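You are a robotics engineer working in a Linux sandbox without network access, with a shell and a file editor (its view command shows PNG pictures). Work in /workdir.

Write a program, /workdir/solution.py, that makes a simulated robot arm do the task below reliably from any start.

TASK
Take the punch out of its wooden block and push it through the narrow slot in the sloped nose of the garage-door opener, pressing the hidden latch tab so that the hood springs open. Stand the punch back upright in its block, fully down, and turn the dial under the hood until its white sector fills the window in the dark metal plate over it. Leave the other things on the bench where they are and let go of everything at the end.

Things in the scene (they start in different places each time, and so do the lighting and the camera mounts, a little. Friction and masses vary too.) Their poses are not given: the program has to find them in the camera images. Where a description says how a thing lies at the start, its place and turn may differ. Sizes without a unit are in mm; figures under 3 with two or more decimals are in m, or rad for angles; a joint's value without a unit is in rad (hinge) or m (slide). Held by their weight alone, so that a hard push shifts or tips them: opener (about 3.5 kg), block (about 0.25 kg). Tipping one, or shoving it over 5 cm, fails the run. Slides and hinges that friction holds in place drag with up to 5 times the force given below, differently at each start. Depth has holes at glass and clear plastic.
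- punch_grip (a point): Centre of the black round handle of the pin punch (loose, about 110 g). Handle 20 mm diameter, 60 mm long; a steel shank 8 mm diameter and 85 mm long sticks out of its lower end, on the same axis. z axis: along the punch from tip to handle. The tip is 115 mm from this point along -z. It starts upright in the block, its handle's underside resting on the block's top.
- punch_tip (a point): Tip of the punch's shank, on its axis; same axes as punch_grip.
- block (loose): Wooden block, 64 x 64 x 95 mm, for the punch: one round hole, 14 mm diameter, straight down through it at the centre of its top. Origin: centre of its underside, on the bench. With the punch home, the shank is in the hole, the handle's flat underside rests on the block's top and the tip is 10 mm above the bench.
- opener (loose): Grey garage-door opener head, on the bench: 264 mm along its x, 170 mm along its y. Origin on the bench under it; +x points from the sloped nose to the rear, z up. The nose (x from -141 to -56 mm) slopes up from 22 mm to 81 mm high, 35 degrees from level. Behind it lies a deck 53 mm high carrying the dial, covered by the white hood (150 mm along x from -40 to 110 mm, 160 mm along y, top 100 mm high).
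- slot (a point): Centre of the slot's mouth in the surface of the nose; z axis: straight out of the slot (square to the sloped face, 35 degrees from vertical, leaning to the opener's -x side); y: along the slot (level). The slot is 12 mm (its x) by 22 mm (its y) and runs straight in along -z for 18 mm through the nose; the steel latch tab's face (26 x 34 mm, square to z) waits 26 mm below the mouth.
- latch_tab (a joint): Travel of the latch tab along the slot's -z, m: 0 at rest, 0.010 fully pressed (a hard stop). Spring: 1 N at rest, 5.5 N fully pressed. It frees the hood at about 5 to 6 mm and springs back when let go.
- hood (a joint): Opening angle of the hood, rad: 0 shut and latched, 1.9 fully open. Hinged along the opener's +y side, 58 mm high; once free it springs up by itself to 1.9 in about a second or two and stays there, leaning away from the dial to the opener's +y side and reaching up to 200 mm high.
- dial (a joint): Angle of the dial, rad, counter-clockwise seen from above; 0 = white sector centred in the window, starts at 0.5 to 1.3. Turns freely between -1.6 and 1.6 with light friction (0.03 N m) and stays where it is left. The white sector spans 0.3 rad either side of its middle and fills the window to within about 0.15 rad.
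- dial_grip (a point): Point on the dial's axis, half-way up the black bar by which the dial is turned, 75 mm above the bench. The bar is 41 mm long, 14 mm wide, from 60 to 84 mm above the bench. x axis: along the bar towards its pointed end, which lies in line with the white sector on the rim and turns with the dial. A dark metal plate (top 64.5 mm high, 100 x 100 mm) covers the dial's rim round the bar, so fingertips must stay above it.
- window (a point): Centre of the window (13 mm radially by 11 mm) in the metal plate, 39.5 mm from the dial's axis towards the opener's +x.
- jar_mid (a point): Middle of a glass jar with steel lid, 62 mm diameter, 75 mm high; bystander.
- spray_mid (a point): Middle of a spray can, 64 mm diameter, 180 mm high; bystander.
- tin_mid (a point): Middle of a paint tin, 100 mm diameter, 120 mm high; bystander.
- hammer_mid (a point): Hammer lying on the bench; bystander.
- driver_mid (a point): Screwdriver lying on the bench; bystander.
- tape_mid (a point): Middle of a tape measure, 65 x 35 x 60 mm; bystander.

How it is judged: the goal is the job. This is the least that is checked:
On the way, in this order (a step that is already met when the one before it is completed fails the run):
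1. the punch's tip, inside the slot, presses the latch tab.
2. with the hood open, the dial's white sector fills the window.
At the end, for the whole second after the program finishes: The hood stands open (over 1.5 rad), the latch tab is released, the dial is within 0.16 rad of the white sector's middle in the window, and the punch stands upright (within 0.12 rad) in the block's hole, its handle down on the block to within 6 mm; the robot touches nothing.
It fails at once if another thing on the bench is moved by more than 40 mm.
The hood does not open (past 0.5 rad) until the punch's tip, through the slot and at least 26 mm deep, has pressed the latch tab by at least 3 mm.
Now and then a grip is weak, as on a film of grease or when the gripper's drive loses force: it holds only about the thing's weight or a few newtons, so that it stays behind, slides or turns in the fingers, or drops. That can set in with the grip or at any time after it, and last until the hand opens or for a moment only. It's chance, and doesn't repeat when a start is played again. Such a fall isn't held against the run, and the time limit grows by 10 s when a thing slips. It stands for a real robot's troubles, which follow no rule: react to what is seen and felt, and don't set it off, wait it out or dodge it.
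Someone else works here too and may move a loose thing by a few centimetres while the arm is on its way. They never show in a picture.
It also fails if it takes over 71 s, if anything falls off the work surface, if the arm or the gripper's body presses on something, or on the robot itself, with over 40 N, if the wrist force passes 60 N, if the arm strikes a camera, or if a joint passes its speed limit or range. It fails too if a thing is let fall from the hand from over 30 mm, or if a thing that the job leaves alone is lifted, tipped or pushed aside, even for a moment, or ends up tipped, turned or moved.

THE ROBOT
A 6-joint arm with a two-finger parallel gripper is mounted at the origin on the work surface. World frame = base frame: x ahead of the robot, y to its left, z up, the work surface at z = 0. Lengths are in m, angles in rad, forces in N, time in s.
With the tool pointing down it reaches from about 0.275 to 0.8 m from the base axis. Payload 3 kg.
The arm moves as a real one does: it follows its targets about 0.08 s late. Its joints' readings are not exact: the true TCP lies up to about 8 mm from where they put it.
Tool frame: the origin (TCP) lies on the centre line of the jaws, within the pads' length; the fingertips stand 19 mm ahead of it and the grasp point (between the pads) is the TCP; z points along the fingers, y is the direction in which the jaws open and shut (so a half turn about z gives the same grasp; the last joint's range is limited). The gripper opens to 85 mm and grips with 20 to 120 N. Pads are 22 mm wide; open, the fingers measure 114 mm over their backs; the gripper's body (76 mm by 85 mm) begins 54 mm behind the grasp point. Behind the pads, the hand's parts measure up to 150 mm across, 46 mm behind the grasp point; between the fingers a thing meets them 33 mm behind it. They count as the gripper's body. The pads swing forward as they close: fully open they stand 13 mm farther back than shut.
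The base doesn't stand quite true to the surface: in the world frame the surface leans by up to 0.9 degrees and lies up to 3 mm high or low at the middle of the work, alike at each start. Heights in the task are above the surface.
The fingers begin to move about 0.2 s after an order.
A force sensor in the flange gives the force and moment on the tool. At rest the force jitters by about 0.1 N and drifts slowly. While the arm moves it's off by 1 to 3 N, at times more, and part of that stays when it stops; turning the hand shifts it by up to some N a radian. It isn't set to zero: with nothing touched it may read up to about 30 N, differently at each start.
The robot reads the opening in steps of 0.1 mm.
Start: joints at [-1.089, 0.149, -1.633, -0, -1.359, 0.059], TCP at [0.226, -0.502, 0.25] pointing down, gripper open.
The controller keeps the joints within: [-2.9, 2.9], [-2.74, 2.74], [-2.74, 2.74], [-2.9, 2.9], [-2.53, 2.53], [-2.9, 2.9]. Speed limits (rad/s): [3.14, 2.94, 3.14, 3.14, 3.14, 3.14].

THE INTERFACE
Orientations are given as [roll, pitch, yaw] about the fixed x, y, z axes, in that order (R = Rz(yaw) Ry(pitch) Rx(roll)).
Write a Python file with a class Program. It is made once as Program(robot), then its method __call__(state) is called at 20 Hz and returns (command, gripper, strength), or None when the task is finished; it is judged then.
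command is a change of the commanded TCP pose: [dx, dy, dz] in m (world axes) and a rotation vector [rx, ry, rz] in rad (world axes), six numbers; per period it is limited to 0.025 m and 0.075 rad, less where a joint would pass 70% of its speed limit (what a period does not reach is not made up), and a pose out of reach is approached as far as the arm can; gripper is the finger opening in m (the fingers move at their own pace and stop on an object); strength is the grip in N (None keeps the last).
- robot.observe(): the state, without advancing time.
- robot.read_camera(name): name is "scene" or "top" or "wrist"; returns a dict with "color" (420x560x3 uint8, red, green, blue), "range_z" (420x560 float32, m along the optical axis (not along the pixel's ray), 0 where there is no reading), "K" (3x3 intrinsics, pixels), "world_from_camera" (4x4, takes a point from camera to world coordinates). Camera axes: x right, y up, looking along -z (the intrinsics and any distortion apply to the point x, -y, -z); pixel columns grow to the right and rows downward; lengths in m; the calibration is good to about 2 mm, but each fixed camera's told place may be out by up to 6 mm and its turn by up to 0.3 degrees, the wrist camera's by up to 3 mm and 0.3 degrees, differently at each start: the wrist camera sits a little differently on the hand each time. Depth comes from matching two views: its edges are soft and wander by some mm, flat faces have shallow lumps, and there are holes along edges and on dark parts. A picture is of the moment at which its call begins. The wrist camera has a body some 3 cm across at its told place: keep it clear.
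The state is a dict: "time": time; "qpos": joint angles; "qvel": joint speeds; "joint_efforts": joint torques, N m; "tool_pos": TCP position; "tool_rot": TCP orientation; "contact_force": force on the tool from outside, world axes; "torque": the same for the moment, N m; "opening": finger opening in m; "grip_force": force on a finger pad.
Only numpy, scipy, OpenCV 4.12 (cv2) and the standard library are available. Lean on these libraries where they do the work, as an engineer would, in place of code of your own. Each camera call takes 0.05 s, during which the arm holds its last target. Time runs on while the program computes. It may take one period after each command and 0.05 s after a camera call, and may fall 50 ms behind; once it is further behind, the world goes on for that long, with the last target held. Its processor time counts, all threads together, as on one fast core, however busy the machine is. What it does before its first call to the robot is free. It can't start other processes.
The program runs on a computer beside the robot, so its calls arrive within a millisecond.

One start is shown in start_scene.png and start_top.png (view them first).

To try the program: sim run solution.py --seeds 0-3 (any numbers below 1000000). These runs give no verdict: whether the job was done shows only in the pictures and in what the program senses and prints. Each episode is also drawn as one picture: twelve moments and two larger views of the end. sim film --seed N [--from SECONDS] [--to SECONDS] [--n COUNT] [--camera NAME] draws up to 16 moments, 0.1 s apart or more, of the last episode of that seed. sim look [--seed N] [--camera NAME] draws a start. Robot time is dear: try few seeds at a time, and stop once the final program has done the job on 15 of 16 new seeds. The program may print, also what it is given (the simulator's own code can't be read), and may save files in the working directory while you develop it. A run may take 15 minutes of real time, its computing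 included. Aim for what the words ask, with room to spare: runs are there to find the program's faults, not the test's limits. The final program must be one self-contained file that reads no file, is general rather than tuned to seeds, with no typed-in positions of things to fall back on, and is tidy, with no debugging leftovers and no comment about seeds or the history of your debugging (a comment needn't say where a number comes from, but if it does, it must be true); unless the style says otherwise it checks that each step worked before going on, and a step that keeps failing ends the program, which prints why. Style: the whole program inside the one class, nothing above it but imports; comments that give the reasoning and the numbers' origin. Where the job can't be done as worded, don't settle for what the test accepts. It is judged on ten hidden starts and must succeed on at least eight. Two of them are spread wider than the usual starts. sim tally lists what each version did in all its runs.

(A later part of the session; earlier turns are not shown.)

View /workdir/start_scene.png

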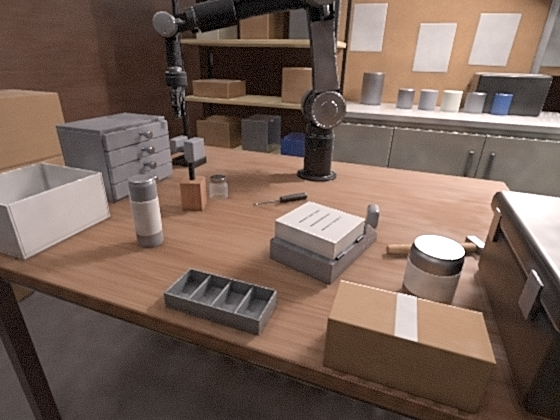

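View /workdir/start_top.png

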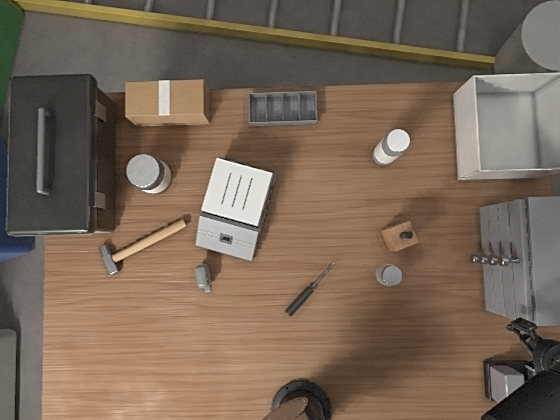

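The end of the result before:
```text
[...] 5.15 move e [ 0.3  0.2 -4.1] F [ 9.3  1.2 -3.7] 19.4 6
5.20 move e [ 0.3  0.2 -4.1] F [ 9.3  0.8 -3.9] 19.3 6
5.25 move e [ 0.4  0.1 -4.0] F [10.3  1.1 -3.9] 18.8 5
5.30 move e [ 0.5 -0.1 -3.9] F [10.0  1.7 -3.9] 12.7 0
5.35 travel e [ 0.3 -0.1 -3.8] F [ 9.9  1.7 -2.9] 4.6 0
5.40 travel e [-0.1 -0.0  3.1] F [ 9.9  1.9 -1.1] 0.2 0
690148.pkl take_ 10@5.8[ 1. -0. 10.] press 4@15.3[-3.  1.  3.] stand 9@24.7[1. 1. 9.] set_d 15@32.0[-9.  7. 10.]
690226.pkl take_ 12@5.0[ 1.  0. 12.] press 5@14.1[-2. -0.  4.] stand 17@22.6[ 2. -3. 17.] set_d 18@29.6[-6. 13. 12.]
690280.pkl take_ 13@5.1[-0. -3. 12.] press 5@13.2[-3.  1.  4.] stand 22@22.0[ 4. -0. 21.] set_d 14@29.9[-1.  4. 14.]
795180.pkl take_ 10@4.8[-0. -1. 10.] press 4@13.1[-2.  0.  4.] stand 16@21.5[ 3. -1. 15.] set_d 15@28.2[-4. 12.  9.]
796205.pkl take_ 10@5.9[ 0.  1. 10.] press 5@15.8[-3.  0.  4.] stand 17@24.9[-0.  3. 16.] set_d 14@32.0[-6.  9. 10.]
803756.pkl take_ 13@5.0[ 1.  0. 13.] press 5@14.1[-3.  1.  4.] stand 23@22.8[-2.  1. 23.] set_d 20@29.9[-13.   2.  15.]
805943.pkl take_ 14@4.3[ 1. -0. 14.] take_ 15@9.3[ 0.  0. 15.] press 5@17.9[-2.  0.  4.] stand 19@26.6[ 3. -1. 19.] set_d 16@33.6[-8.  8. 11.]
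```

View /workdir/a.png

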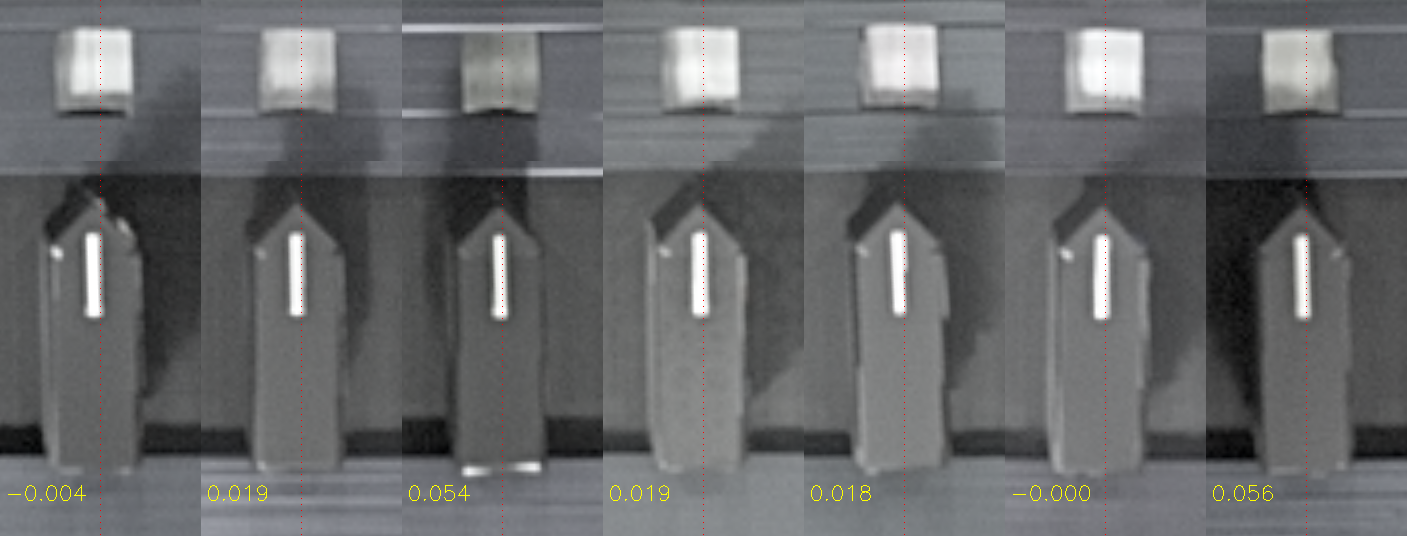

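```bash
cd /workdir; cat > an8.py <<'E'
from rp import *
for f in sorted(glob.glob('data/run_*')):
    log,pics=pickle.load(open(f,'rb'));o=[]
    for c in pics:
        if c['who']=='set_dial':
            P,p=prep(c)
            try:r=P.find_dial(p)
            except Exception: continue
            ax=P.frame(P.up,P.level(r[1]));x,y,z=cv2.split(P.in_frame(p['points'],r[0],ax))
            w=P.sample(p,p['grey'],P.grid(r[0]+ax@[.0395,0,-.003],ax,(.003,.003),.0005));d=p['grey'][(np.hypot(x,y)<.022)&(z<0)]
            o.append('%.2f w%.0f/%.0f d%.0f/%.0f |'%(r[2],*np.percentile(w,[20,50]),*np.percentile(d,[25,50])))
    if o:print(*o)
E
python3 an8.py
```

```text
1.20 w35/42 d38/49 | 1.22 w31/38 d35/45 |
0.90 w62/68 d59/66 | 0.93 w47/51 d60/69 | 0.03 w138/150 d56/67 |
0.97 w38/67 d37/48 | 0.99 w36/53 d45/56 | -0.02 w141/153 d66/73 |
0.72 w49/71 d48/55 | 0.75 w40/50 d59/77 | 0.03 w203/232 d70/92 |
1.05 w56/71 d56/62 | 1.06 w45/56 d50/63 | 0.03 w153/169 d64/81 |
1.06 w56/73 d51/59 | 1.10 w64/76 d59/71 | 0.06 w165/174 d80/86 |
0.73 w45/68 d48/55 | 0.76 w39/48 d60/78 | -0.01 w187/236 d75/91 |
1.09 w55/77 d51/59 | 1.11 w64/75 d62/72 | 0.02 w166/180 d80/86 |
1.23 w43/78 d38/45 | 1.23 w82/90 d55/68 | -0.00 w189/230 d51/83 |
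0.72 w57/73 d53/60 | 0.77 w45/50 d57/71 | 0.02 w158/200 d82/88 |
0.64 w39/56 d42/69 | 0.68 w29/36 d45/66 | 0.05 w133/144 d76/82 |
0.61 w90/98 d67/76 | 0.63 w85/102 d96/110 | 0.02 w228/236 d81/98 |
0.66 w73/99 d66/74 | 0.67 w63/71 d69/88 | 0.02 w156/227 d89/104 |
1.26 w86/100 d61/69 | 1.22 w84/87 d67/89 | -0.00 w224/243 d81/106 |
0.70 w40/70 d48/63 | 0.75 w33/61 d59/76 | 0.06 w151/190 d45/69 |
```

```bash
cd /workdir; cat > e7.py <<'E'
from ed import *
s=open('solution.py').read()
s=rep(s,'set_dial','''
    def set_dial(self):
        self.jaws = 0.04
        ahead = self.frame(self.up, self.nose[:, 0])[:, 0]
        # The dial is under the hood, whose middle lies 135 mm behind the slot. From 25 mm short of
        # that the fingers hide none of the plate.
        yield from self.travel(self.slot + 0.11 * ahead + 0.18 * self.UP, self.frame(-self.up, ahead))
        centre, zero, angle, white = self.find_dial(self.look())
        # Half the 0.15 rad or so within which the sector fills the window.
        tolerance = 0.08
        if abs(angle) > tolerance:
            centre = yield from self.turn_dial(centre, zero, angle)
            yield from self.move(centre + 0.14 * self.up - 0.02 * ahead, self.pointing_down(zero), speed=0.2)
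            centre, zero, angle, white = self.find_dial(self.look())
        if abs(angle) > tolerance or not white:
            raise self.Setback(f"the dial stands at {angle:+.2f} rad and its window is {'white' if white else 'dark'}")
        self.say(f"dial set, {angle:+.2f} rad from the middle")

    def turn_dial(self, centre, zero, angle):
        """Grip the bar, turn it to point at the window, let go; return where the dial was."""
        R = self.pointing_down(zero + angle)
        # Stop with the fingertips just over the bar for a last look, again if it has moved.
        for _ in range(3):
            yield from self.move(centre + 0.06 * self.up, R)
            yield from self.settle(0.0015)
            last, centre = centre, self.find_dial(self.look())[0]
            if np.linalg.norm(centre - last) < 0.004:
                break
        # The fingertips, 19 mm ahead of the TCP, stay 7 mm above the plate and hold 12 mm of bar.
        grip = centre + 0.026 * self.up
        if (yield from self.move(grip, R, speed=0.04, precise=True, max_force=7)):
            yield from self.settle(0.0008)
            # The dial drags with 0.15 N m at most. A light grip turns that, and lets the pads
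            # slide a little if the hand is off the dial's axis.
            if (yield from self.grasp(0.014, 30.0)):
                yield from self.move(grip, self.pointing_down(zero), precise=True, max_force=20, turn_speed=0.6)
                yield from self.wait(2)
            yield from self.release(0.04)
        yield from self.move(self.aim[0] + 0.04 * self.up, self.aim[1])
        return centre
''')
s=sub(s,"    MAX_SETBACKS = 8\n","")
s=sub(s,"self.persist(self.work_with_punch)","self.persist(self.work_with_punch, tries=7)")
s=sub(s,"self.persist(self.set_dial)","self.persist(self.set_dial, tries=4)")
s=sub(s,"def persist(self, step):","def persist(self, step, tries):")
s=sub(s,"range(self.MAX_SETBACKS)","range(tries)")
s=sub(s,"                self.hood_open = self.hood_open and self.hood_angle() > 1.5\n","")
s=sub(s,"punch home, hood fully open","punch home")
a=s.index("            if self.hood_angle() > 0.4 or not free:");b=s.index("    def line_up")
s=s[:a]+'''            self.hood_open = self.hood_angle() > 0.5
            if self.hood_open:
                self.add_open_hood_to_obstacles()
            if self.hood_open or not free:
                break
        yield from self.move(mouth + 0.003 * out, R, speed=0.04, precise=True)
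        yield from self.move(mouth + 0.05 * out, R)
        # The hood takes up to two seconds to swing up, about as long as drawing the punch out.
        if entered and self.hood_angle() < 1.5:
            yield from self.wait(20)
        self.hood_open = entered and self.hood_angle() > 1.5
        self.measure_held_punch(self.look())
        if not self.hood_open:
            raise self.Setback("the hood does not stand open" if entered else "the tip was stopped short of the tab")
        self.say("hood open")

'''+s[b:]
s=sub(s,"""            self.hood_open = self.hood_angle() > 0.5
            if self.hood_open:
                self.add_open_hood_to_obstacles()
""","""            self.hood_open = self.hood_angle() > 0.5
""")
s=sub(s,"        # The tab lies 26 mm in,","        self.add_open_hood_to_obstacles()\n        # The tab lies 26 mm in,")
s=sub(s,"(seated + 0.006 * self.up, 0.06, 7)","(seated + 0.006 * self.up, 0.048, 6)")
s=sub(s,"""                # The aim runs ahead of the arm; taking it back to the arm ends the push.
                self.aim = self.pose()
                yield from self.wait(1)
""","""                # The aim runs ahead of the arm; taking it back to just behind the arm ends the push.
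                at, turned = self.pose()
                yield from self.step(at - 0.5 * (self.aim[0] - at), turned)
""")
s=sub(s,"""        saturation = cv2.cvtColor(picture["color"], cv2.COLOR_RGB2HSV)[..., 1]
        found = []
        for blob in self.blobs((np.abs(height) < 0.003) & (saturation > 40), 500):
            centre, sides, _ = self.outline(points[blob])
            if 0.04 < sides[0] and sides[1] < 0.085:""","""        found = []
        for blob in self.blobs(np.abs(height) < 0.0035, 500):
            centre, sides, _ = self.outline(points[blob])
            if 0.04 < sides[0] and sides[1] < 0.085 and np.linalg.norm(centre - self.hole[:2]) < 0.09:""")
s=sub(s,"> 1.3 * np.median(picture","> 1.25 * np.median(picture")
open('solution.py','w').write(s)
E
python3 e7.py; python3 - <<'E'
from rp import *
for f in sorted(glob.glob('data/run_*')):
    log,pics=pickle.load(open(f,'rb'));o=[]
    for c in pics:
        if c['who'] in('inspect_block','take_from_block') and c['vars']['held'] is None:
            P,p=prep(c)
            try:o.append((P.find_standing_punch(p)-P.hole)*1e3)
            except Exception as e:o.append(e)
    print(*o)
E
awk 'length>120{print FILENAME": "FNR": "length}' solution.py; cat solution.py | head -330
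```

```bash
cd /workdir; sleep 8; sed -n '331,$p' solution.py
```

```text
[ 0.7  0.2 59.7] [ 0.7 -0.3 59.7]
[ 0.3  0.4 59.7] [ 0.7 -0.1 59.9] [ 1.6  0.2 59.6]
[ 0.6  1.2 59.9] [ 1.   1.7 59.7] [-0.4 -0.1 59.6]
[ 0.6  1.2 59.9] [ 1.   1.7 59.7] [ 0.9  0.9 59.6]
[ 0.3  0.7 59.5] [ 0.4  1.1 59.6] [ 0.9  0.4 59.6]
[ 1.1  0.2 59.5] [ 0.7  1.3 59.5] [ 0.3  0.5 59.4]
[ 0.1  0.8 59.6] [ 0.3  0.5 59.6] [ 0.4  0.2 59.3]
[ 0.2  0.5 59.6] [ 1.7  0.4 59.7] the punch is not standing in the block the punch is not standing in the block
[ 0.3  0.7 59.5] [ 0.8  0.9 59.6]
[ 0.3  0.7 59.5] [ 0.8  0.9 59.6] [ 1.8 -1.1 59.4] [ 1.  -1.  59.7] [ 2.3 -0.5 59.6]
[ 0.1  0.8 59.6] [ 0.9  0.5 59.6]
[ 0.1  0.8 59.6] [ 0.9  0.5 59.6] [ 0.4 -1.8 59.4]
[ 1.1  0.2 59.5] [ 1.1  1.  59.5]
[ 0.8  0.9 59.5] [ 0.8  1.  59.4] [ 0.8  0.7 59.5]
[ 0.1  0.7 59.7] [ 0.1  1.6 59.6] [ 2.5  0.2 59.6]
[ 0.4  1.5 59.7] [ 1.1  1.4 59.6] [ 1.3 -0.2 59.8]
[ 0.9 -0.2 59.4] [ 0.2  0.5 59.3] [ 0.5 -0.7 59.4]
[-0.3  2.7 60.1] [-0.8  2.9 60.2] [-0.3  2.1 60.2]
[ 0.8 -0.3 59.9] [ 1.7  0.5 59.8] [ 1.6 -0.4 59.9]
[ 0.2 -0.2 59.8] [ 1.3  0.  59.6] [-0.9  2.  59.7] [-0.1  1.5 59.6] [-0.2 -0.9 59.8]
solution.py: 301: 122
solution.py: 983: 127
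from itertools import product

import cv2
import numpy as np
from scipy.optimize import least_squares
from scipy.spatial import cKDTree
from scipy.spatial.transform import Rotation


class Program:
    """Open the hood with the punch, stand the punch back in its block, and set the dial.

    The top camera only says roughly where things are. Every fine move is aimed from a wrist
    picture taken just before it, with the punch's tip and its target in the same picture, so the
    errors of the joint readings and of the camera's mount cancel, and a thing that was moved or
    has slipped is seen where it now is.

    The job is a generator that yields one command per period. Units are m, rad, N and s. A pose
    is a position and a 3x3 rotation matrix. Sizes come from the task sheet unless noted.
    """

    class Setback(Exception):
        """A step did not work; the job goes on from whatever state things are now in."""

    PERIOD = 0.05
    UP = np.array([0.0, 0.0, 1.0])

    # Each joint's axis and the link that follows it, fitted to logged joint angles and TCP poses.
    AXES = np.array([[0, 0, 1], [0, 1, 0], [0, -1, 0], [0, 0, 1], [0, -1, 0], [0, 0, 1]], float)
    LINKS = np.array([[0, 0.0181, 0.283], [0, 0, 0.3768], [0, 0, 0.5043],
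                      [0, -0.0504, 0], [0, 0, 0], [0, 0, 0.2996]])
    RANGE = np.array([2.9, 2.74, 2.74, 2.9, 2.53, 2.9])

    HANDLE_RADIUS, HANDLE_LENGTH = 0.010, 0.060
    SHANK_RADIUS, SHANK_LENGTH = 0.004, 0.085
    BLOCK_HEIGHT = 0.095
    NOSE_SLOPE = np.radians(35)
    SLOT_HEIGHT = 0.0515   # the middle of the nose, which is where wrist pictures show the slot
    # With the punch in line with the fingers, the hand would lean 35 degrees at the slot, which
    # folds the elbow to its limit when the opener is near. Holding the punch at a slant towards
    # the camera leaves 15 degrees of lean, and shows the camera more of the shank.
    SLANT = np.radians(20)
    PLATE_HEIGHT, BAR_HEIGHT = 0.0645, 0.084

    def __init__(self, robot):
        self.robot = robot
        self.state = None
        self.jaws, self.strength = 0.085, 80.0
        self.camera_shift = np.zeros(3)   # correction of the wrist camera's place, tool frame
        self.held = None                  # (tip, direction handle to tip) in the tool frame
        self.grip_is_good = False         # the punch sits as it was gripped, fit for the slot
        self.loose_at = None              # where the punch left the hand, if not in its block
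        self.hood_open = False
        self.job = self.run()

    def __call__(self, state):
        self.state = state
        command = next(self.job, None)
        return None if command is None else (command, self.jaws, self.strength)

    def say(self, text):
        print(f"{self.state['time']:5.1f} s  {text}")

    # ------------------------------------------------------------------ the job

    def run(self):
        self.last_aim = self.aim = self.sent = self.pose()
        try:
            self.calibrate_wrist_camera()
            self.survey()
            yield from self.persist(self.work_with_punch, tries=7)
            yield from self.persist(self.set_dial, tries=4)
            self.say("done")
        except self.Setback as why:
            self.say(f"giving up: {why}")

    def persist(self, step, tries):
        """Repeat a step until it works, or pass its last setback on."""
        for tries_left in reversed(range(tries)):
            try:
                return (yield from step())
            except self.Setback as why:
                if not tries_left:
                    raise
                self.say(f"setback: {why}")

    def work_with_punch(self):
        """Go on from the present state until the hood is open and the punch is home."""
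        while True:
            if self.loose_at is not None:
                yield from self.pick_up_fallen_punch()
            if self.held is None:
                top = yield from self.inspect_block()
                if self.hood_open:
                    self.say("punch home")
                    return
                yield from self.take_from_block(top)
            if self.grip_is_good and not self.hood_open:
                yield from self.press_latch()
            yield from self.stand_in_block()
            if not self.hood_open:
                raise self.Setback("the punch went back into the block for a fresh grip")

    def usual_hold(self):
        # Gripping 3 mm above the handle's middle keeps the slanted pads 11 mm clear of the block.
        direction = self.slanted(self.SLANT)
        return (self.SHANK_LENGTH + self.HANDLE_LENGTH / 2 + 0.003) * direction, direction

    def inspect_block(self):
        """Check that the punch stands in the block; return the middle of its handle's top."""
        self.jaws = 0.055
        if np.linalg.norm((self.aim[0] - self.hole)[:2]) > 0.04 or self.aim[0][2] < self.hole[2] + 0.1:
            yield from self.travel(self.hole + 0.13 * self.UP, self.best_turn_at_block(self.usual_hold()))
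        return self.find_standing_punch(self.look())

    def take_from_block(self, top):
        hold = self.usual_hold()
        # Stop with the fingertips just over the handle for a last look, again if it has moved.
        for _ in range(3):
            R = self.best_turn_at_block(hold)
            yield from self.move(top + 0.03 * self.up, R)
            yield from self.settle(0.0015)
            last, top = top, self.find_standing_punch(self.look())
            if np.linalg.norm(top - last) < 0.006:
                break
        grip = top - (self.HANDLE_LENGTH + self.SHANK_LENGTH) * self.up - R @ hold[0]
        # Closing on a handle that was moved at the last moment could tip the block.
        yield from self.close_on_handle(grip, R, hold, check_first=True)
        yield from self.move(grip + 0.088 * self.up, R, speed=0.07, precise=True)
        yield from self.move(grip + 0.135 * self.up, R)
        self.grip_is_good = True
        self.measure_held_punch(self.look())
        self.say("punch taken")

    def close_on_handle(self, p, R, hold, check_first=False):
        start = self.aim
        ready = yield from self.move(p, R, speed=0.045, precise=True, max_force=7)
        if ready:
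            yield from self.settle(0.0008)
        if ready and check_first:
            seen = self.punch_between_pads(self.look())
            ready = seen is not None and np.linalg.norm(np.cross(seen[0], seen[1])) < 0.006
        if ready:
            if (yield from self.grasp(2 * self.HANDLE_RADIUS, 80.0)):
                self.held = hold
                return
            yield from self.release()
        yield from self.move(*start)
        raise self.Setback("the grip on the handle is not firm" if ready else "the handle is not between the fingers")

    def grasp(self, width, strength):
        """Close the fingers; return whether they press firmly on something about this wide."""
        self.jaws, self.strength = 0.0, strength
        for _ in range(30):
            before = self.state["opening"]
            yield from self.wait(1)
            if self.state["opening"] < width + 0.005 and abs(self.state["opening"] - before) < 0.0002:
                break
        yield from self.wait(1)
        return abs(self.state["opening"] - width) < 0.005 and self.state["grip_force"] > strength / 2

    def release(self, opening=0.05):
        self.held = None
        self.jaws = opening
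        for _ in range(20):
            yield from self.wait(1)
            if self.state["opening"] > opening - 0.008:
                break

    def press_latch(self):
        def hand_turn():
            # The pads' normal lies along the slot, and the camera is on the hood's side.
            return self.turn_for(self.held[1], -self.nose[:, 2], self.nose[:, 0])

        R = hand_turn()
        yield from self.travel(self.slot + 0.055 * self.nose[:, 2] - R @ self.held[0], R)
        yield from self.line_up(self.find_slot, hand_turn, need_good_grip=True)
        if not self.grip_is_good:
            return
        out, R = self.nose[:, 2], self.aim[1]
        mouth = self.slot - R @ self.held[0]
        self.add_open_hood_to_obstacles()
        # The tab lies 26 mm in, frees the hood by 32 mm and stops at 36 mm with 5.5 N. The deeper
        # pushes make up for a punch that slides back in the fingers.
        for depth in (0.0335, 0.036, 0.040, 0.045):
            free = yield from self.move(mouth - depth * out, R, speed=0.02, precise=True, max_force=9)
            entered = (mouth - self.pose()[0]) @ out > 0.02
            if not entered:
                break
            yield from self.wait(7)
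            self.hood_open = self.hood_angle() > 0.5
            if self.hood_open or not free:
                break
        yield from self.move(mouth + 0.003 * out, R, speed=0.04, precise=True)
        yield from self.move(mouth + 0.05 * out, R)
        # The hood takes up to two seconds to swing up, about as long as drawing the punch out.
        if entered and self.hood_angle() < 1.5:
            yield from self.wait(20)
        self.hood_open = entered and self.hood_angle() > 1.5
        self.measure_held_punch(self.look())
        if not self.hood_open:
            raise self.Setback("the hood does not stand open" if entered else "the tip was stopped short of the tab")
        self.say("hood open")

    def line_up(self, find_target, hand_turn, need_good_grip=False):
        """Bring the tip to 20 mm over a hole, on its axis, and check that in a fresh picture."""
        for looks in range(4):
            picture = self.look()
            self.measure_held_punch(picture)
            if need_good_grip and not self.grip_is_good:
                return
            mouth, out = find_target(picture)
            p, R = picture["hand"]
            miss = np.linalg.norm(np.cross(p + R @ self.held[0] - mouth, out))
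            if looks and miss < 0.0015:
                return
            R = hand_turn()
            over = mouth - R @ self.held[0]
            if miss > 0.015:
                yield from self.move(over + 0.045 * out, R, speed=0.1)
            yield from self.move(over + 0.02 * out, R, speed=0.05, precise=True)
            yield from self.settle(0.0006)
            # At a slant outside about 5 to 45 degrees, a hole this near the tip is hidden by the
            # handle or lies beyond the picture's edge, so the first look has to do.
            if not 0.09 < self.held[1][0] < 0.7:
                return
        raise self.Setback("the tip would not line up with its hole")

    def stand_in_block(self):
        R = self.best_turn_at_block(self.held)
        yield from self.travel(self.view_of_hole(R, self.held[0]), R)
        yield from self.line_up(self.find_hole, lambda: self.best_turn_at_block(self.held))
        R = self.aim[1]
        mouth = self.hole - R @ self.held[0]
        seated = mouth - self.SHANK_LENGTH * self.up
        # Slow where the tip may meet the rim, and again where the handle meets the block.
        for goal, speed, limit in ((mouth - 0.006 * self.up, 0.022, 5), (seated + 0.006 * self.up, 0.048, 6),
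                                   (seated - 0.003 * self.up, 0.012, 3.5)):
            if not (yield from self.move(goal, R, speed, precise=True, max_force=limit)):
                break
        # Stopped within 15 mm of home, the shank is deep in the hole and it is safe to let go.
        if (self.pose()[0] - seated) @ self.up > 0.015:
            yield from self.move(mouth + 0.04 * self.up, R, speed=0.07, precise=True)
            raise self.Setback("the punch would not go down into the block")
        yield from self.release()
        yield from self.move(self.aim[0] + 0.1 * self.up, R)

    def pick_up_fallen_punch(self):
        """Find the punch wherever it came to rest, and lift it by its handle."""
        self.jaws = 0.034
        yield from self.move(self.aim[0] + 0.04 * self.UP, self.aim[1])
        bearing = np.arctan2(self.loose_at[1], self.loose_at[0])
        R = self.pointing_down(bearing)
        # From 0.3 m up, one picture covers about 0.25 by 0.55 m of the bench.
        for ahead, aside in ((-0.04, 0), (-0.2, 0), (0.12, 0), (-0.08, 0.3), (-0.08, -0.3)):
            p = np.r_[self.loose_at[:2], 0.3] + R @ [ahead, aside, 0]
            if self.inverse(p, R) is not None:
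                yield from self.travel(p, R)
                picture = self.look()
                found = self.find_fallen_punch(picture)
                if found:
                    break
        else:
            self.loose_at = None   # it may have dropped back into the block
            raise self.Setback("the fallen punch is not in view")
        # It may still be rolling: close in only when two looks in a row agree.
        for _ in range(4):
            self.loose_at = found[0]
            p, R, hold = self.plan_pick_up(picture, *found)
            yield from self.travel(p - 0.05 * R[:, 2] + 0.03 * self.UP, R)
            picture = self.look()
            found = self.find_fallen_punch(picture)
            if not found:
                raise self.Setback("the fallen punch has gone from view")
            if np.linalg.norm(found[0] - self.loose_at) < 0.006:
                break
        p, R, hold = self.plan_pick_up(picture, *found)
        yield from self.move(p + 0.025 * self.UP, R, speed=0.1, max_force=10)
        yield from self.close_on_handle(p, R, hold)
        self.loose_at, self.grip_is_good = None, False
        # A punch that points steeply down may be stuck in the slot: draw it out lengthwise.
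        if found[1][2] < -0.5:
            yield from self.move(p - 0.04 * found[1], R, speed=0.05)
        yield from self.move(self.aim[0] + 0.1 * self.UP, R)
        self.measure_held_punch(self.look())
        self.say("punch picked up")

    def plan_pick_up(self, picture, centre, direction):
        """The grasp pose with most room, and how the punch will then sit in the hand."""
        points = picture["points"][::4, ::4][self.clear_of_hand(picture)[::4, ::4]]
        origin, up = self.fit_bench(picture)
        along = np.clip((points - centre) @ direction, -0.03, 0.115)
        others = ((np.linalg.norm(points - centre - along[:, None] * direction, axis=1) > 0.018)
                  & ((points - origin) @ up > 0.008))
        nearby = cKDTree(points[others])
        fingers, body = self.hand_spheres(), self.hand_spheres(fingers=False)
        best, best_score = None, -np.inf
        # Slants near 40 degrees keep the hand off the bench both here and at the block. Skewing
        # by 0.25 rad bridges the gap in the last joint's range; closing turns the punch into line.
        # Gripping nearer one end of the handle may get round a neighbour.
        for skew, slant, shift in product((0, -0.25, 0.25), np.radians([40, 50, 30, 60, 70, 20]), (0.002, 0.014, -0.014)):
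            pointing = self.turn(skew * up) @ direction
            R = self.turn_for(self.slanted(slant), pointing, up)
            # The pad's leading corner (19 mm ahead, 11 mm aside) goes 7 mm past the handle's axis,
            # less the 1 to 2 mm that the pad hangs back until it closes.
            grip = np.array([-0.011, 0, 0.019]) + 0.007 * self.slanted(slant + np.pi / 2)
            p = centre + shift * pointing - R @ grip
            distances = nearby.query(p + fingers[:, :3] @ R.T, distance_upper_bound=0.15)[0]
            # The survey sees behind the hand, where this picture cannot, but may be 8 mm out.
            room = min(np.min(distances - fingers[:, 3]), self.clearance(p, R, body) - 0.008)
            score = min(room, 0.015) - 0.01 * abs(slant - np.radians(40)) - 0.03 * abs(skew) - 0.2 * abs(shift)
            if R[2, 2] < -0.6 and room > 0 and score > best_score and self.inverse(p, R) is not None:
                tip = grip + (self.HANDLE_LENGTH / 2 + self.SHANK_LENGTH - shift) * self.slanted(slant)
                best, best_score = (p, R, (tip, self.slanted(slant))), score
        if best is None:
            raise self.Setback("there is no room to grip the fallen punch")
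        return best

    def set_dial(self):
        self.jaws = 0.04
        ahead = self.frame(self.up, self.nose[:, 0])[:, 0]
        # The dial is under the hood, whose middle lies 135 mm behind the slot. From 25 mm short of
        # that the fingers hide none of the plate.
        yield from self.travel(self.slot + 0.11 * ahead + 0.18 * self.UP, self.frame(-self.up, ahead))
        centre, zero, angle, white = self.find_dial(self.look())
        # Half the 0.15 rad or so within which the sector fills the window.
        tolerance = 0.08
        if abs(angle) > tolerance:
            centre = yield from self.turn_dial(centre, zero, angle)
            yield from self.move(centre + 0.14 * self.up - 0.02 * ahead, self.pointing_down(zero), speed=0.2)
```

```text
            centre, zero, angle, white = self.find_dial(self.look())
        if abs(angle) > tolerance or not white:
            raise self.Setback(f"the dial stands at {angle:+.2f} rad and its window is {'white' if white else 'dark'}")
        self.say(f"dial set, {angle:+.2f} rad from the middle")

    def turn_dial(self, centre, zero, angle):
        """Grip the bar, turn it to point at the window, let go; return where the dial was."""
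        R = self.pointing_down(zero + angle)
        # Stop with the fingertips just over the bar for a last look, again if it has moved.
        for _ in range(3):
            yield from self.move(centre + 0.06 * self.up, R)
            yield from self.settle(0.0015)
            last, centre = centre, self.find_dial(self.look())[0]
            if np.linalg.norm(centre - last) < 0.004:
                break
        # The fingertips, 19 mm ahead of the TCP, stay 7 mm above the plate and hold 12 mm of bar.
        grip = centre + 0.026 * self.up
        if (yield from self.move(grip, R, speed=0.04, precise=True, max_force=7)):
            yield from self.settle(0.0008)
            # The dial drags with 0.15 N m at most. A light grip turns that, and lets the pads
            # slide a little if the hand is off the dial's axis.
            if (yield from self.grasp(0.014, 30.0)):
                yield from self.move(grip, self.pointing_down(zero), precise=True, max_force=20, turn_speed=0.6)
                yield from self.wait(2)
            yield from self.release(0.04)
        yield from self.move(self.aim[0] + 0.04 * self.up, self.aim[1])
        return centre

    # ------------------------------------------------------------------ geometry and planning

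    @staticmethod
    def unit(v):
        return v / np.linalg.norm(v)

    @staticmethod
    def turn(rotation_vector):
        return cv2.Rodrigues(np.asarray(rotation_vector, float))[0]

    @staticmethod
    def turn_between(start, end):
        return Rotation.from_matrix(end @ start.T).as_rotvec()

    @staticmethod
    def level(yaw):
        return np.array([np.cos(yaw), np.sin(yaw), 0.0])

    @staticmethod
    def slanted(angle):
        """Direction in the tool frame, turned from the fingers towards the camera's side."""
        return np.array([np.sin(angle), 0.0, np.cos(angle)])

    def frame(self, z, x_hint):
        y = self.unit(np.cross(z, x_hint))
        return np.column_stack([np.cross(y, z), y, z])

    def pointing_down(self, yaw):
        return self.frame(-self.up, self.level(yaw))

    def turn_for(self, in_hand, in_world, camera_side):
        """Hand rotation that points a direction in the hand along one in the world."""
        return self.frame(in_world, camera_side) @ self.frame(in_hand, np.cross([0, 1, 0], in_hand)).T

    def forward(self, q):
        """TCP pose and Jacobian for joint angles q."""
        p, R, pivots, axes = np.zeros(3), np.eye(3), [], []
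        for axis, link, angle in zip(self.AXES, self.LINKS, q):
            pivots.append(p)
            axes.append(R @ axis)
            R = R @ self.turn(axis * angle)
            p = p + R @ link
        jacobian = np.hstack([np.cross(axes, p - np.array(pivots)), axes]).T
        return p, R * [-1, -1, 1], jacobian

    def inverse(self, p, R):
        """Joint angles, elbow up, for a pose; None if it is out of reach or close to a limit."""
        bearing = np.arctan2(p[1], p[0])
        q = np.array([bearing, 0.2, -1.7, 0.0, -1.2, bearing - np.arctan2(R[1, 0], R[0, 0])])
        for _ in range(20):
            at, turned, jacobian = self.forward(q)
            error = np.r_[p - at, cv2.Rodrigues(R @ turned.T)[0].ravel()]
            if np.linalg.norm(error) < 1e-4:
                q = (q + np.pi) % (2 * np.pi) - np.pi
                # A straight elbow (joint 3) or wrist (joint 5) is singular.
                usable = np.all(np.abs(q) < self.RANGE - 0.06) and q[2] < -0.35 and q[4] < -0.2
                return q if usable else None
            step = np.linalg.solve(jacobian.T @ jacobian + 1e-5 * np.eye(6), jacobian.T @ error)
            q = q + step / max(1.0, np.abs(step).max() / 0.5)
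        return None

    def hand_spheres(self, fingers=True):
        """Rows of x, y, z, radius in the tool frame that cover the hand and what it holds."""
        spheres = [[0, 0.05, -0.046, 0.025], [0, -0.05, -0.046, 0.025],
                   [0, 0.02, -0.075, 0.042], [0, -0.02, -0.075, 0.042], [0, 0, -0.11, 0.05],
                   [0, 0, -0.16, 0.05], [0, 0, -0.22, 0.055], [0, 0, -0.30, 0.08],
                   [0.075, -0.017, -0.124, 0.025]]   # the last is the camera, at its told place
        if fingers:
            side = max(self.jaws, 0.02) / 2 + 0.006
            spheres += [[0, s * side, z, 0.012] for s in (-1, 1) for z in (0.005, -0.02)]
            if self.held is not None:
                spheres += [[*(self.held[0] - s * self.held[1]), 0.008] for s in (0, 0.03, 0.06)]
        return np.array(spheres)

    def clearance(self, p, R, spheres):
        centres = p + spheres[:, :3] @ R.T
        distances = self.obstacles.query(centres, distance_upper_bound=0.15)[0]
        return np.min(distances - spheres[:, 3])

    def view_of_hole(self, R, tip):
        """Where to stop for the first look at the hole, with the tip 50 mm above it."""
        p = self.hole + 0.05 * self.UP - R @ tip
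        # The camera sees best what lies 30 to 80 mm to its side of the fingers: if the punch is
        # held at an odd slant, step aside.
        ahead = (self.hole - p) @ R[:, 0]
        aside = self.frame(self.UP, R[:, 0])[:, 0]
        return p + aside * (ahead - np.clip(ahead, 0.03, 0.08)) / max(aside @ R[:, 0], 0.7)

    def best_turn_at_block(self, hold):
        """The punch is round, so the hand may face any way about it: pick a way with room."""
        tip, direction = hold
        seated_tip = self.hole - self.SHANK_LENGTH * self.up
        spheres = self.hand_spheres(fingers=False)
        now = self.aim[1][:, 1]
        facing = np.arctan2(now[0], -now[1])
        near = np.linalg.norm((self.aim[0] - self.hole)[:2]) < 0.13
        usual = facing if near else np.arctan2(self.hole[1], self.hole[0])
        best, best_score = None, -np.inf
        for swing in sorted(np.radians(np.arange(-180, 180, 20)), key=abs):
            R = self.turn_for(direction, -self.up, self.level(usual + swing))
            p = seated_tip - R @ tip
            # Room beyond 40 mm earns nothing; a radian of swing costs as much as 10 mm of room.
            places = (p, p + 0.14 * self.up, self.view_of_hole(R, tip))
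            score = min(*(self.clearance(place, R, spheres) for place in places), 0.04) - 0.01 * abs(swing)
            if score > best_score and all(self.inverse(place, R) is not None for place in places):
                best, best_score = R, score
        if best is None:
            raise self.Setback("the block is out of reach")
        return best

    # ------------------------------------------------------------------ motion

    def pose(self):
        return np.array(self.state["tool_pos"]), Rotation.from_euler("xyz", self.state["tool_rot"]).as_matrix()

    def step(self, p, R, precise=False):
        """Spend one period aiming at a pose.

        Friction leaves a slow joint stuck up to 4 mrad off its target, more than the slot allows.
        The arm's servo integrates such errors, but slowly, and a second integrator would hunt. So
        a precise step overstates each joint's error instead: strongly while the joint is
        stuck, mildly once it runs, where the arm's lag would make a high gain ring.
        """
        goal = (p, R)
        if precise:
            jacobian = self.forward(self.state["qpos"])[2]

            def in_joints(start, end):
                return np.linalg.solve(jacobian, np.r_[end[0] - start[0], self.turn_between(start[1], end[1])])

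            # Where the arm should be now, 0.08 to 0.09 s behind its aim.
            error = 0.8 * in_joints(self.pose(), self.last_aim) + 0.2 * in_joints(self.pose(), self.aim)
            gain = np.where(np.abs(self.state["qvel"]) < 0.0025, 2.8, 0.4)
            nudge = jacobian @ np.clip(gain * error, -0.005, 0.005)
            goal = (p + nudge[:3], self.turn(nudge[3:]) @ R)
        self.last_aim, self.aim = self.aim, (p, R)
        shift, swing = goal[0] - self.sent[0], self.turn_between(self.sent[1], goal[1])
        scale = max(1.0, np.linalg.norm(shift) / 0.025, np.linalg.norm(swing) / 0.075)
        self.sent = (self.sent[0] + shift / scale, self.turn(swing / scale) @ self.sent[1])
        yield np.r_[shift, swing] / scale
        if self.held is not None and self.state["opening"] < 0.012:
            at, turned = self.pose()
            place = at + turned @ self.held[0] / 2
            # Over the block it has most likely stayed behind in the hole, which gets checked first.
            self.loose_at = place if np.linalg.norm((place - self.hole)[:2]) > 0.012 else None
            self.held = None
            raise self.Setback("the punch slipped out of the fingers")

    def wait(self, periods):
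        for _ in range(periods):
            yield from self.step(*self.aim)

    def settle(self, tolerance):
        """Hold the aim until the arm rests on it, for at most a second."""
        good = 0
        for _ in range(20):
            yield from self.step(*self.aim, precise=True)
            p, R = self.pose()
            point = np.zeros(3) if self.held is None else self.held[0]
            error = np.linalg.norm(p + R @ point - self.aim[0] - self.aim[1] @ point)
            good = good + 1 if error < tolerance else 0
            if good == 2:
                return

    def profile(self, duration, ramp):
        """Progress from 0 to 1, per period: the steady move of this duration with eased ends."""
        steady = np.ones(max(1, int(np.ceil(duration / self.PERIOD))))
        speeds = np.convolve(steady, np.hanning(round(ramp / self.PERIOD) + 2)[1:-1])
        return np.cumsum(speeds) / speeds.sum()

    def move(self, p, R, speed=0.15, precise=False, max_force=None, turn_speed=1.0):
        """Move in a straight line. Stop and return False if the force grows by max_force.

        The force sensor has no fixed zero, so the force at the start of the move serves as one.
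        """
        p0, R0 = self.aim
        swing = self.turn_between(R0, R)
        duration = max(np.linalg.norm(p - p0) / speed, np.linalg.norm(swing) / turn_speed)
        zero = np.array(self.state["contact_force"])
        progress = self.profile(duration, 0.15 if speed < 0.05 else 0.35)
        for s in np.r_[progress, [1.0] * (2 if max_force else 0)]:
            yield from self.step(p0 + s * (p - p0), self.turn(s * swing) @ R0, precise)
            if max_force and np.linalg.norm(self.state["contact_force"] - zero) > max_force:
                # The aim runs ahead of the arm; taking it back to just behind the arm ends the push.
                at, turned = self.pose()
                yield from self.step(at - 0.5 * (self.aim[0] - at), turned)
                return False
        return True

    def travel(self, p, R):
        """Go far: straight in joint space, so no limit is met, arched over what is in the way."""
        start, goal = np.array(self.state["qpos"]), self.inverse(p, R)
        if goal is None:
            raise self.Setback("a pose is out of reach")
        spheres = self.hand_spheres()
        fractions = np.linspace(0, 1, 13)
        way = [self.forward(start + s * (goal - start))[:2] for s in fractions]
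        room = min(0.03, self.clearance(*way[0], spheres), self.clearance(*way[-1], spheres))

        def arch(s):
            return np.sin(np.pi * s) * self.UP

        for height in np.arange(0, 0.16, 0.025):
            if all(self.clearance(at + height * arch(s), turned, spheres) >= room
                   for s, (at, turned) in zip(fractions[1:-1], way[1:-1])):
                break
        lengths = np.linalg.norm(np.diff([at + height * arch(s) for s, (at, _) in zip(fractions, way)], axis=0), axis=1)
        swings = [np.linalg.norm(self.turn_between(a[1], b[1])) for a, b in zip(way, way[1:])]
        # Speeds stay under what a period may ask for (0.5 m/s, 1.5 rad/s, 70% of a joint's limit).
        duration = max(12 * max(lengths) / 0.38, 12 * max(swings) / 1.2, np.abs(goal - start).max() / 1.4)
        for s in self.profile(duration, 0.6):
            at, turned, _ = self.forward(start + s * (goal - start))
            yield from self.step(at + height * arch(s), turned)
        yield from self.wait(3)

    # ------------------------------------------------------------------ seeing

    def look(self, camera="wrist"):
        """A picture with its grey levels and the world point of each pixel (NaN without depth)."""
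        p, R = self.pose()
        picture = dict(self.robot.read_camera(camera), hand=(p, R))
        K, T = picture["K"], np.array(picture["world_from_camera"])
        if camera == "wrist":
            T[:3, 3] += R @ self.camera_shift
        depth = np.where(picture["range_z"] > 0, picture["range_z"], np.float32(np.nan))
        v, u = np.indices(depth.shape, dtype=np.float32)
        local = cv2.merge([(u - np.float32(K[0, 2])) / np.float32(K[0, 0]) * depth,
                           (np.float32(K[1, 2]) - v) / np.float32(K[1, 1]) * depth, -depth])
        picture.update(world_from_camera=T, points=cv2.transform(local, T[:3]),
                       grey=cv2.cvtColor(picture["color"], cv2.COLOR_RGB2GRAY).astype(np.float32))
        return picture

    @staticmethod
    def in_frame(points, origin, axes):
        """An image of points, expressed in another frame."""
        return cv2.transform(np.ascontiguousarray(points), np.column_stack([axes.T, -axes.T @ origin]))

    @staticmethod
    def sample(picture, image, points):
        """Values of an image where a 2D array of world points appears in it."""
        K, T = picture["K"], picture["world_from_camera"]
        x, y, z = np.moveaxis((points - T[:3, 3]) @ T[:3, :3], -1, 0)
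        u, v = K[0, 2] - K[0, 0] * x / z, K[1, 2] + K[1, 1] * y / z
        return cv2.remap(image, u.astype(np.float32), v.astype(np.float32), cv2.INTER_LINEAR,
                         borderMode=cv2.BORDER_REPLICATE)

    @staticmethod
    def grid(origin, axes, half_widths, cell):
        x, y = (np.arange(-round(half / cell), round(half / cell) + 1) * cell for half in half_widths)
        return origin + x[:, None, None] * axes[:, 0] + y[None, :, None] * axes[:, 1]

    def fit_plane(self, points, normal, bands, what):
        """Point and normal of the best-filled plane that faces about the given way."""
        if len(points) < 100:
            raise self.Setback(f"{what} is not in view")
        counts, edges = np.histogram(points @ normal, bins=max(1, int(np.ptp(points @ normal) / 0.004)))
        centre = normal * edges[counts.argmax():][:2].mean()
        for band in bands:
            near = points[np.abs((points - centre) @ normal) < band].astype(float)
< truncated lines 288-415 >
...[row + len(x) // 2, column + len(x) // 2]
        return origin

    def find_slot(self, picture):
        """Update and return the slot's mouth and its outward axis."""
        points = picture["points"][::4, ::4]
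        normals = np.cross(points[2:, 1:-1] - points[:-2, 1:-1], points[1:-1, 2:] - points[1:-1, :-2])
        points = points[1:-1, 1:-1]
        facing = normals @ self.nose[:, 2] > np.cos(0.35) * np.linalg.norm(normals, axis=2)
        near = np.linalg.norm(points - self.slot, axis=2) < 0.12
        centre, out = self.fit_plane(points[facing & near], self.nose[:, 2], (0.008, 0.003, 0.0015), "the nose")
        bench, self.up = self.fit_bench(picture)
        self.nose = self.frame(out, self.up)
        # Wherever the opener has got to, the slot is in the nose's plane and half-way up it.
        guess = self.slot + out * ((centre - self.slot) @ out)
        guess += self.nose[:, 0] * (self.SLOT_HEIGHT - (guess - bench) @ self.up) / np.sin(self.NOSE_SLOPE)
        # It is centred in a metal frame, which measures 28 x 36 mm in wrist pictures.
        self.slot = self.find_opening(picture, guess, self.nose, (0.008, 0.06),
                                      lambda x, y: np.maximum(np.abs(x) - 0.006, np.abs(y) - 0.011),
                                      lambda x, y: np.maximum(np.abs(x) - 0.014, np.abs(y) - 0.018), "the slot")
        return self.slot, out

    def hood_angle(self):
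        """Angle of the hood's leading edge about its hinge, from the top camera; 0 if unseen.

        The shut hood reads 0.26 rad, since its top is 42 mm above the hinge and 160 mm wide.
        """
        picture = self.look("top")
        bench, up = self.fit_bench(picture)
        foot = self.slot - up * ((self.slot - bench) @ up)
        x, y, z = cv2.split(self.in_frame(picture["points"][::2, ::2], foot, self.frame(up, self.nose[:, 0])))
        across, above = 0.08 - y, z - 0.058
        hood = (np.abs(x - 0.135) < 0.045) & (z > 0.09) & (np.abs(np.hypot(across, above) - 0.14) < 0.035)
        return np.percentile(np.arctan2(above[hood], across[hood]), 15) if hood.sum() >= 15 else 0.0

    def find_block(self, picture):
        """Update the middle of the block's top from its outline."""
        origin, self.up = self.fit_bench(picture)
        points = picture["points"]
        height = self.in_frame(points, origin, self.frame(self.up, [1, 0, 0]))[..., 2] - self.BLOCK_HEIGHT
        found = []
        for blob in self.blobs(np.abs(height) < 0.0035, 500):
            centre, sides, _ = self.outline(points[blob])
            if 0.04 < sides[0] and sides[1] < 0.085 and np.linalg.norm(centre - self.hole[:2]) < 0.09:
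                found.append(np.r_[centre, np.median(points[blob][:, 2])])
        if not found:
            raise self.Setback("the block is not in view")
        self.hole = min(found, key=lambda centre: np.linalg.norm(centre - self.hole))

    def find_hole(self, picture):
        """Update and return the mouth of the block's hole and its outward axis."""
        def rim(x, y):
            return np.hypot(x, y) - 0.007

        self.find_block(picture)
        axes = self.frame(self.up, [1, 0, 0])
        self.hole = self.find_opening(picture, self.hole, axes, (0.015, 0.015), rim, rim, "the block's hole")
        return self.hole, self.up

    def find_standing_punch(self, picture):
        """Middle of the handle's top, provided that the punch stands fully down in the block."""
        self.find_block(picture)
        x, y, z = cv2.split(self.in_frame(picture["points"], self.hole, self.frame(self.up, [1, 0, 0])))
        cap = (np.hypot(x, y) < 0.02) & (np.abs(z - self.HANDLE_LENGTH) < 0.005)
        if cap.sum() > 100:
            cap &= np.abs(z - np.median(z[cap])) < 0.0015
        if cap.sum() < 100:
            self.loose_at = self.hole
            raise self.Setback("the punch is not standing in the block")
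        points = picture["points"][cap]
        return np.r_[self.outline(points)[0], np.median(points[:, 2])]

    def measure_held_punch(self, picture):
        """Update where the punch sits in the hand."""
        hold = self.punch_between_pads(picture)
        if self.grip_is_good and (hold is None or np.linalg.norm(hold[0] - self.usual_hold()[0]) > 0.01):
            self.say("the punch has shifted in the fingers")
            self.grip_is_good = False
        if hold is None:
            raise self.Setback("the punch cannot be made out in the hand")
        self.held = hold

    def punch_between_pads(self, picture):
        """The punch's tip and its direction from handle to tip, in the tool frame, or None."""
        p, R = picture["hand"]
        points = self.in_frame(picture["points"], p, R)
        x, y, z = cv2.split(points)
        # A wedge that starts midway between the pads, from the palm to the furthest the tip can be.
        reach = np.hypot(x, z)
        x, y, z = points[(np.abs(y) < np.maximum(0.004, 0.3 * (reach - 0.03))) & (z > -0.028) & (reach < 0.17)].T

        def coordinates(angle, offset, sideways=0.0, lean=0.0):
            """The points along the punch's axis, across it towards the camera, and beside it."""
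            along = x * np.sin(angle) + z * np.cos(angle)
            return along, x * np.cos(angle) - z * np.sin(angle) - offset, y - sideways - lean * along

        # Vote for the line of the handle's near side, then fit handle and shank together.
        best = (0, 0.0, 0.0)
        for angle in np.radians(np.arange(-30, 85, 1.5)):
            along, across, _ = coordinates(angle, self.HANDLE_RADIUS)
            votes, edges = np.histogram(across[(along < 0.06) & (np.abs(y) < 0.004)], bins=60, range=(-0.03, 0.03))
            votes = votes[1:] + votes[:-1]
            best = max(best, (votes.max(), angle, edges[votes.argmax() + 1]))
        line = np.array([*best[1:], 0.0, 0.0])
        for first, tolerance in ((True, 0.004), (False, 0.002)):
            along, across, beside = coordinates(*line)
            on_handle = (np.abs(across - self.HANDLE_RADIUS) < 0.002) & (np.abs(beside) < 0.004) & (along < 0.08)
            if on_handle.sum() < 100:
                return None
            origin = line[1] * self.slanted(line[0] + np.pi / 2) + [0, line[2], 0]
            direction = self.slanted(line[0]) + [0, line[3], 0]
            # Depth tells roughly where the handle ends; the step up from black tells exactly.
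            on_handle &= along < np.median(along[on_handle]) + 0.045
            steps = np.percentile(along[on_handle], 99) + np.arange(-0.006, 0.008, 0.0005)
            side = origin + self.HANDLE_RADIUS * self.slanted(line[0] + np.pi / 2) + np.outer(steps, direction)
            grey = self.sample(picture, picture["grey"], (p + side @ R.T)[None])[0]
            shoulder = steps[2 + np.argmax(grey[4:] - grey[:-4])]

            # Held by the pads' corners only, the punch can also lean towards one pad.
            on_shank = (np.abs(across - 0.003) < 0.004) & (np.abs(along - shoulder - 0.045) < 0.03)
            if first and on_shank.sum() > 30:
                line[3] = np.median(y[on_shank] / along[on_shank])
                beside = coordinates(*line)[2]
            radius = np.where(along < shoulder, self.HANDLE_RADIUS, self.SHANK_RADIUS)
            used = ((np.abs(np.hypot(across, beside) - radius) < tolerance) & (across > 0)
                    & (np.abs(along - shoulder) > 0.006) & (along > shoulder - self.HANDLE_LENGTH + 0.006)
                    & (along < shoulder + self.SHANK_LENGTH - 0.008))
            line = least_squares(lambda v: (np.hypot(*coordinates(*v)[1:]) - radius)[used], line,
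                                 loss="cauchy", f_scale=0.0005, x_scale=[10, 1, 1, 10], max_nfev=8).x
        origin = line[1] * self.slanted(line[0] + np.pi / 2) + [0, line[2], 0]
        direction = self.slanted(line[0]) + [0, line[3], 0]
        return origin + shoulder * direction + self.SHANK_LENGTH * self.unit(direction), self.unit(direction)

    def find_fallen_punch(self, picture):
        """Middle of the handle and direction to the tip, or None.

        Stepping one radius in from the surface gathers a black handle's pixels on its axis, even
        where it touches another dark thing. Each line found that way is then tried as the punch.
        """
        points, grey = picture["points"], picture["grey"]
        origin, up = self.fit_bench(picture)
        height = self.in_frame(points, origin, self.frame(up, [1, 0, 0]))[..., 2]
        rows, columns = np.nonzero((self.clear_of_hand(picture) & (height > 0.008)
                                    & (grey < 0.75 * np.median(grey[np.abs(height) < 0.004])))[2:-2, 2:-2])
        normals = np.cross(points[rows + 4, columns + 2] - points[rows, columns + 2],
                           points[rows + 2, columns + 4] - points[rows + 2, columns])
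        skin = points[rows + 2, columns + 2].astype(float)
        cores = skin - self.HANDLE_RADIUS * normals / np.linalg.norm(normals, axis=1, keepdims=True)
        skin, cores = (a[np.isfinite(cores[:, 0])] for a in (skin, cores))
        if len(cores) < 100:
            return None
        # Flat things spread their cores thin; keep the most crowded ones.
        _, cell, counts = np.unique(np.round(cores / 0.003), axis=0, return_inverse=True, return_counts=True)
        crowd = counts[cell.ravel()].astype(float)
        for _ in range(15):
            seed = cores[crowd.argmax()]
            near = np.flatnonzero(np.linalg.norm(cores - seed, axis=1) < 0.04)
            offsets = cores[near] - seed
            ways = offsets[np.linalg.norm(offsets, axis=1) > 0.015]
            crowd[near[np.linalg.norm(offsets, axis=1) < 0.01]] = 0
            if len(ways) < 30:
                continue
            ways = ways[::1 + len(ways) // 150]
            ways = ways / np.linalg.norm(ways, axis=1, keepdims=True)
            on_line = np.sum(offsets ** 2, axis=1) - (ways @ offsets.T) ** 2 < 0.003 ** 2
            pick = on_line.sum(axis=1).argmax()
            members, axes = near[on_line[pick]], self.frame(ways[pick], up + [1e-6, 0, 0])
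            crowd[members] = 0
            if len(members) < 40:
                continue

            def line(v):
                return seed + axes[:, :2] @ v[:2], self.unit(axes @ [v[2], v[3], 1])

            def off_surface(v):
                on_axis, direction = line(v)
                return np.linalg.norm(np.cross(skin[members] - on_axis, direction), axis=1) - self.HANDLE_RADIUS

            fit = least_squares(off_surface, np.zeros(4), x_scale=[1, 1, 30, 30], max_nfev=6)
            found = self.match_punch_profile(picture, *line(fit.x))
            if found:
                return found
        return None

    def match_punch_profile(self, picture, on_axis, direction):
        """Handle's middle and direction to the tip, if the thickness along this line is a punch's."""
        steps = np.arange(-0.16, 0.16, 0.002)
        for way in (direction, -direction):
            axes = self.frame(way, picture["world_from_camera"][:3, 3] - on_axis)
            rise = self.in_frame(picture["points"], on_axis, axes)[..., 0].copy()
            rise[[0, -1]] = rise[:, [0, -1]] = np.nan   # nothing is known beyond the picture's edge
            # How far the surface stands out towards the camera: on the line, and 10 mm either side.
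            lanes = np.array([[0.004, -0.01], [0.004, 0.01], [0.007, -0.002], [0.007, 0], [0.007, 0.002]])
            seen = self.sample(picture, rise, on_axis + (lanes @ axes[:, :2].T)[:, None] + np.outer(steps, way))
            ridge = np.fmax.reduce(seen[2:])
            thick = np.abs(ridge - self.HANDLE_RADIUS) < 0.003
            thin = (np.abs(ridge - self.SHANK_RADIUS) < 0.003) & (np.fmax(seen[0], seen[1]) < ridge - 0.003)
            other = (np.abs(ridge - 0.011) > 0.005) & (ridge < 0.05)
            # With the shoulder at sample i: 30 samples of handle, something else in plain view
            # behind them (a screwdriver's handle is longer), and the first 30 of the shank.
            handle, behind, shank = (np.array([mask[i + a:i + b].mean() for i in range(75, 115)])
                                     for mask, a, b in ((thick, -30, 0), (other, -40, -33), (thin, 0, 30)))
            best = np.argmax(handle + shank)
            if handle[best] > 0.6 and behind[best] > 0.55 and shank[best] > 0.5:
                return on_axis + (steps[75 + best] - self.HANDLE_LENGTH / 2) * way, way
        return None

    def find_dial(self, picture):
        """The dial's axis at the plate's top, the window's bearing, the dial's angle from that,
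        and whether the window shows white."""
        origin, self.up = self.fit_bench(picture)
        points = picture["points"]
        height = self.in_frame(points, origin, self.frame(self.up, [1, 0, 0]))[..., 2]
        plates = [(points[blob], *self.outline(points[blob]))
                  for blob in self.blobs(np.abs(height - self.PLATE_HEIGHT) < 0.004, 3000)]
        plates = [plate for plate in plates if 0.06 < plate[2][0] and 0.09 < plate[2][1] < 0.115]
        if not plates:
            raise self.Setback("the dial's plate is not in view")
        face, middle, _, angle = plates[0]
        # The plate is square, so the nose tells which of its sides has the window.
        yaw = np.arctan2(self.nose[1, 0], self.nose[0, 0])
        zero = yaw + (angle - yaw + np.pi / 4) % (np.pi / 2) - np.pi / 4
        centre = np.r_[middle, np.median(face[:, 2])]
        axes = self.frame(self.up, self.level(zero))

        local = self.in_frame(points, centre, axes)
        x, y, z = cv2.split(local)
        at_bar_top = (np.hypot(x, y) < 0.028) & (np.abs(z - self.BAR_HEIGHT + self.PLATE_HEIGHT) < 0.003)
        bar = max(self.blobs(at_bar_top, 200), key=lambda blob: len(blob[0]), default=None)
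        if bar is None:
            raise self.Setback("the dial's bar is not in view")
        length = np.linalg.eigh(np.cov(self.evenly_spread(local[bar][:, :2]).T))[1][:, 1]
        # The dial only turns a quarter turn either way, so the bar's pointed end is the far one.
        angle = np.arctan2(length[1], length[0]) if length[0] > 0 else np.arctan2(-length[1], -length[0])

        # The window is in shade, so it is compared with the dial's dark face round the bar.
        window = self.grid(centre + axes @ [0.0395, 0, -0.003], axes, (0.003, 0.003), 0.0005)
        dark_face = (np.hypot(x, y) < 0.022) & (z < 0)
        white = np.percentile(self.sample(picture, picture["grey"], window), 20) > 1.25 * np.median(picture["grey"][dark_face])
        return centre, zero, angle, white

    @staticmethod
    def evenly_spread(points):
        """One point per 0.5 mm cell of a flat outline, so that perspective and holes do not weigh in."""
        mask = np.zeros((200, 200), np.uint8)
        cv2.fillConvexPoly(mask, cv2.convexHull(np.round(points / 0.0005 + 100).astype(np.int32)), 1)
        return np.argwhere(mask.T)
```

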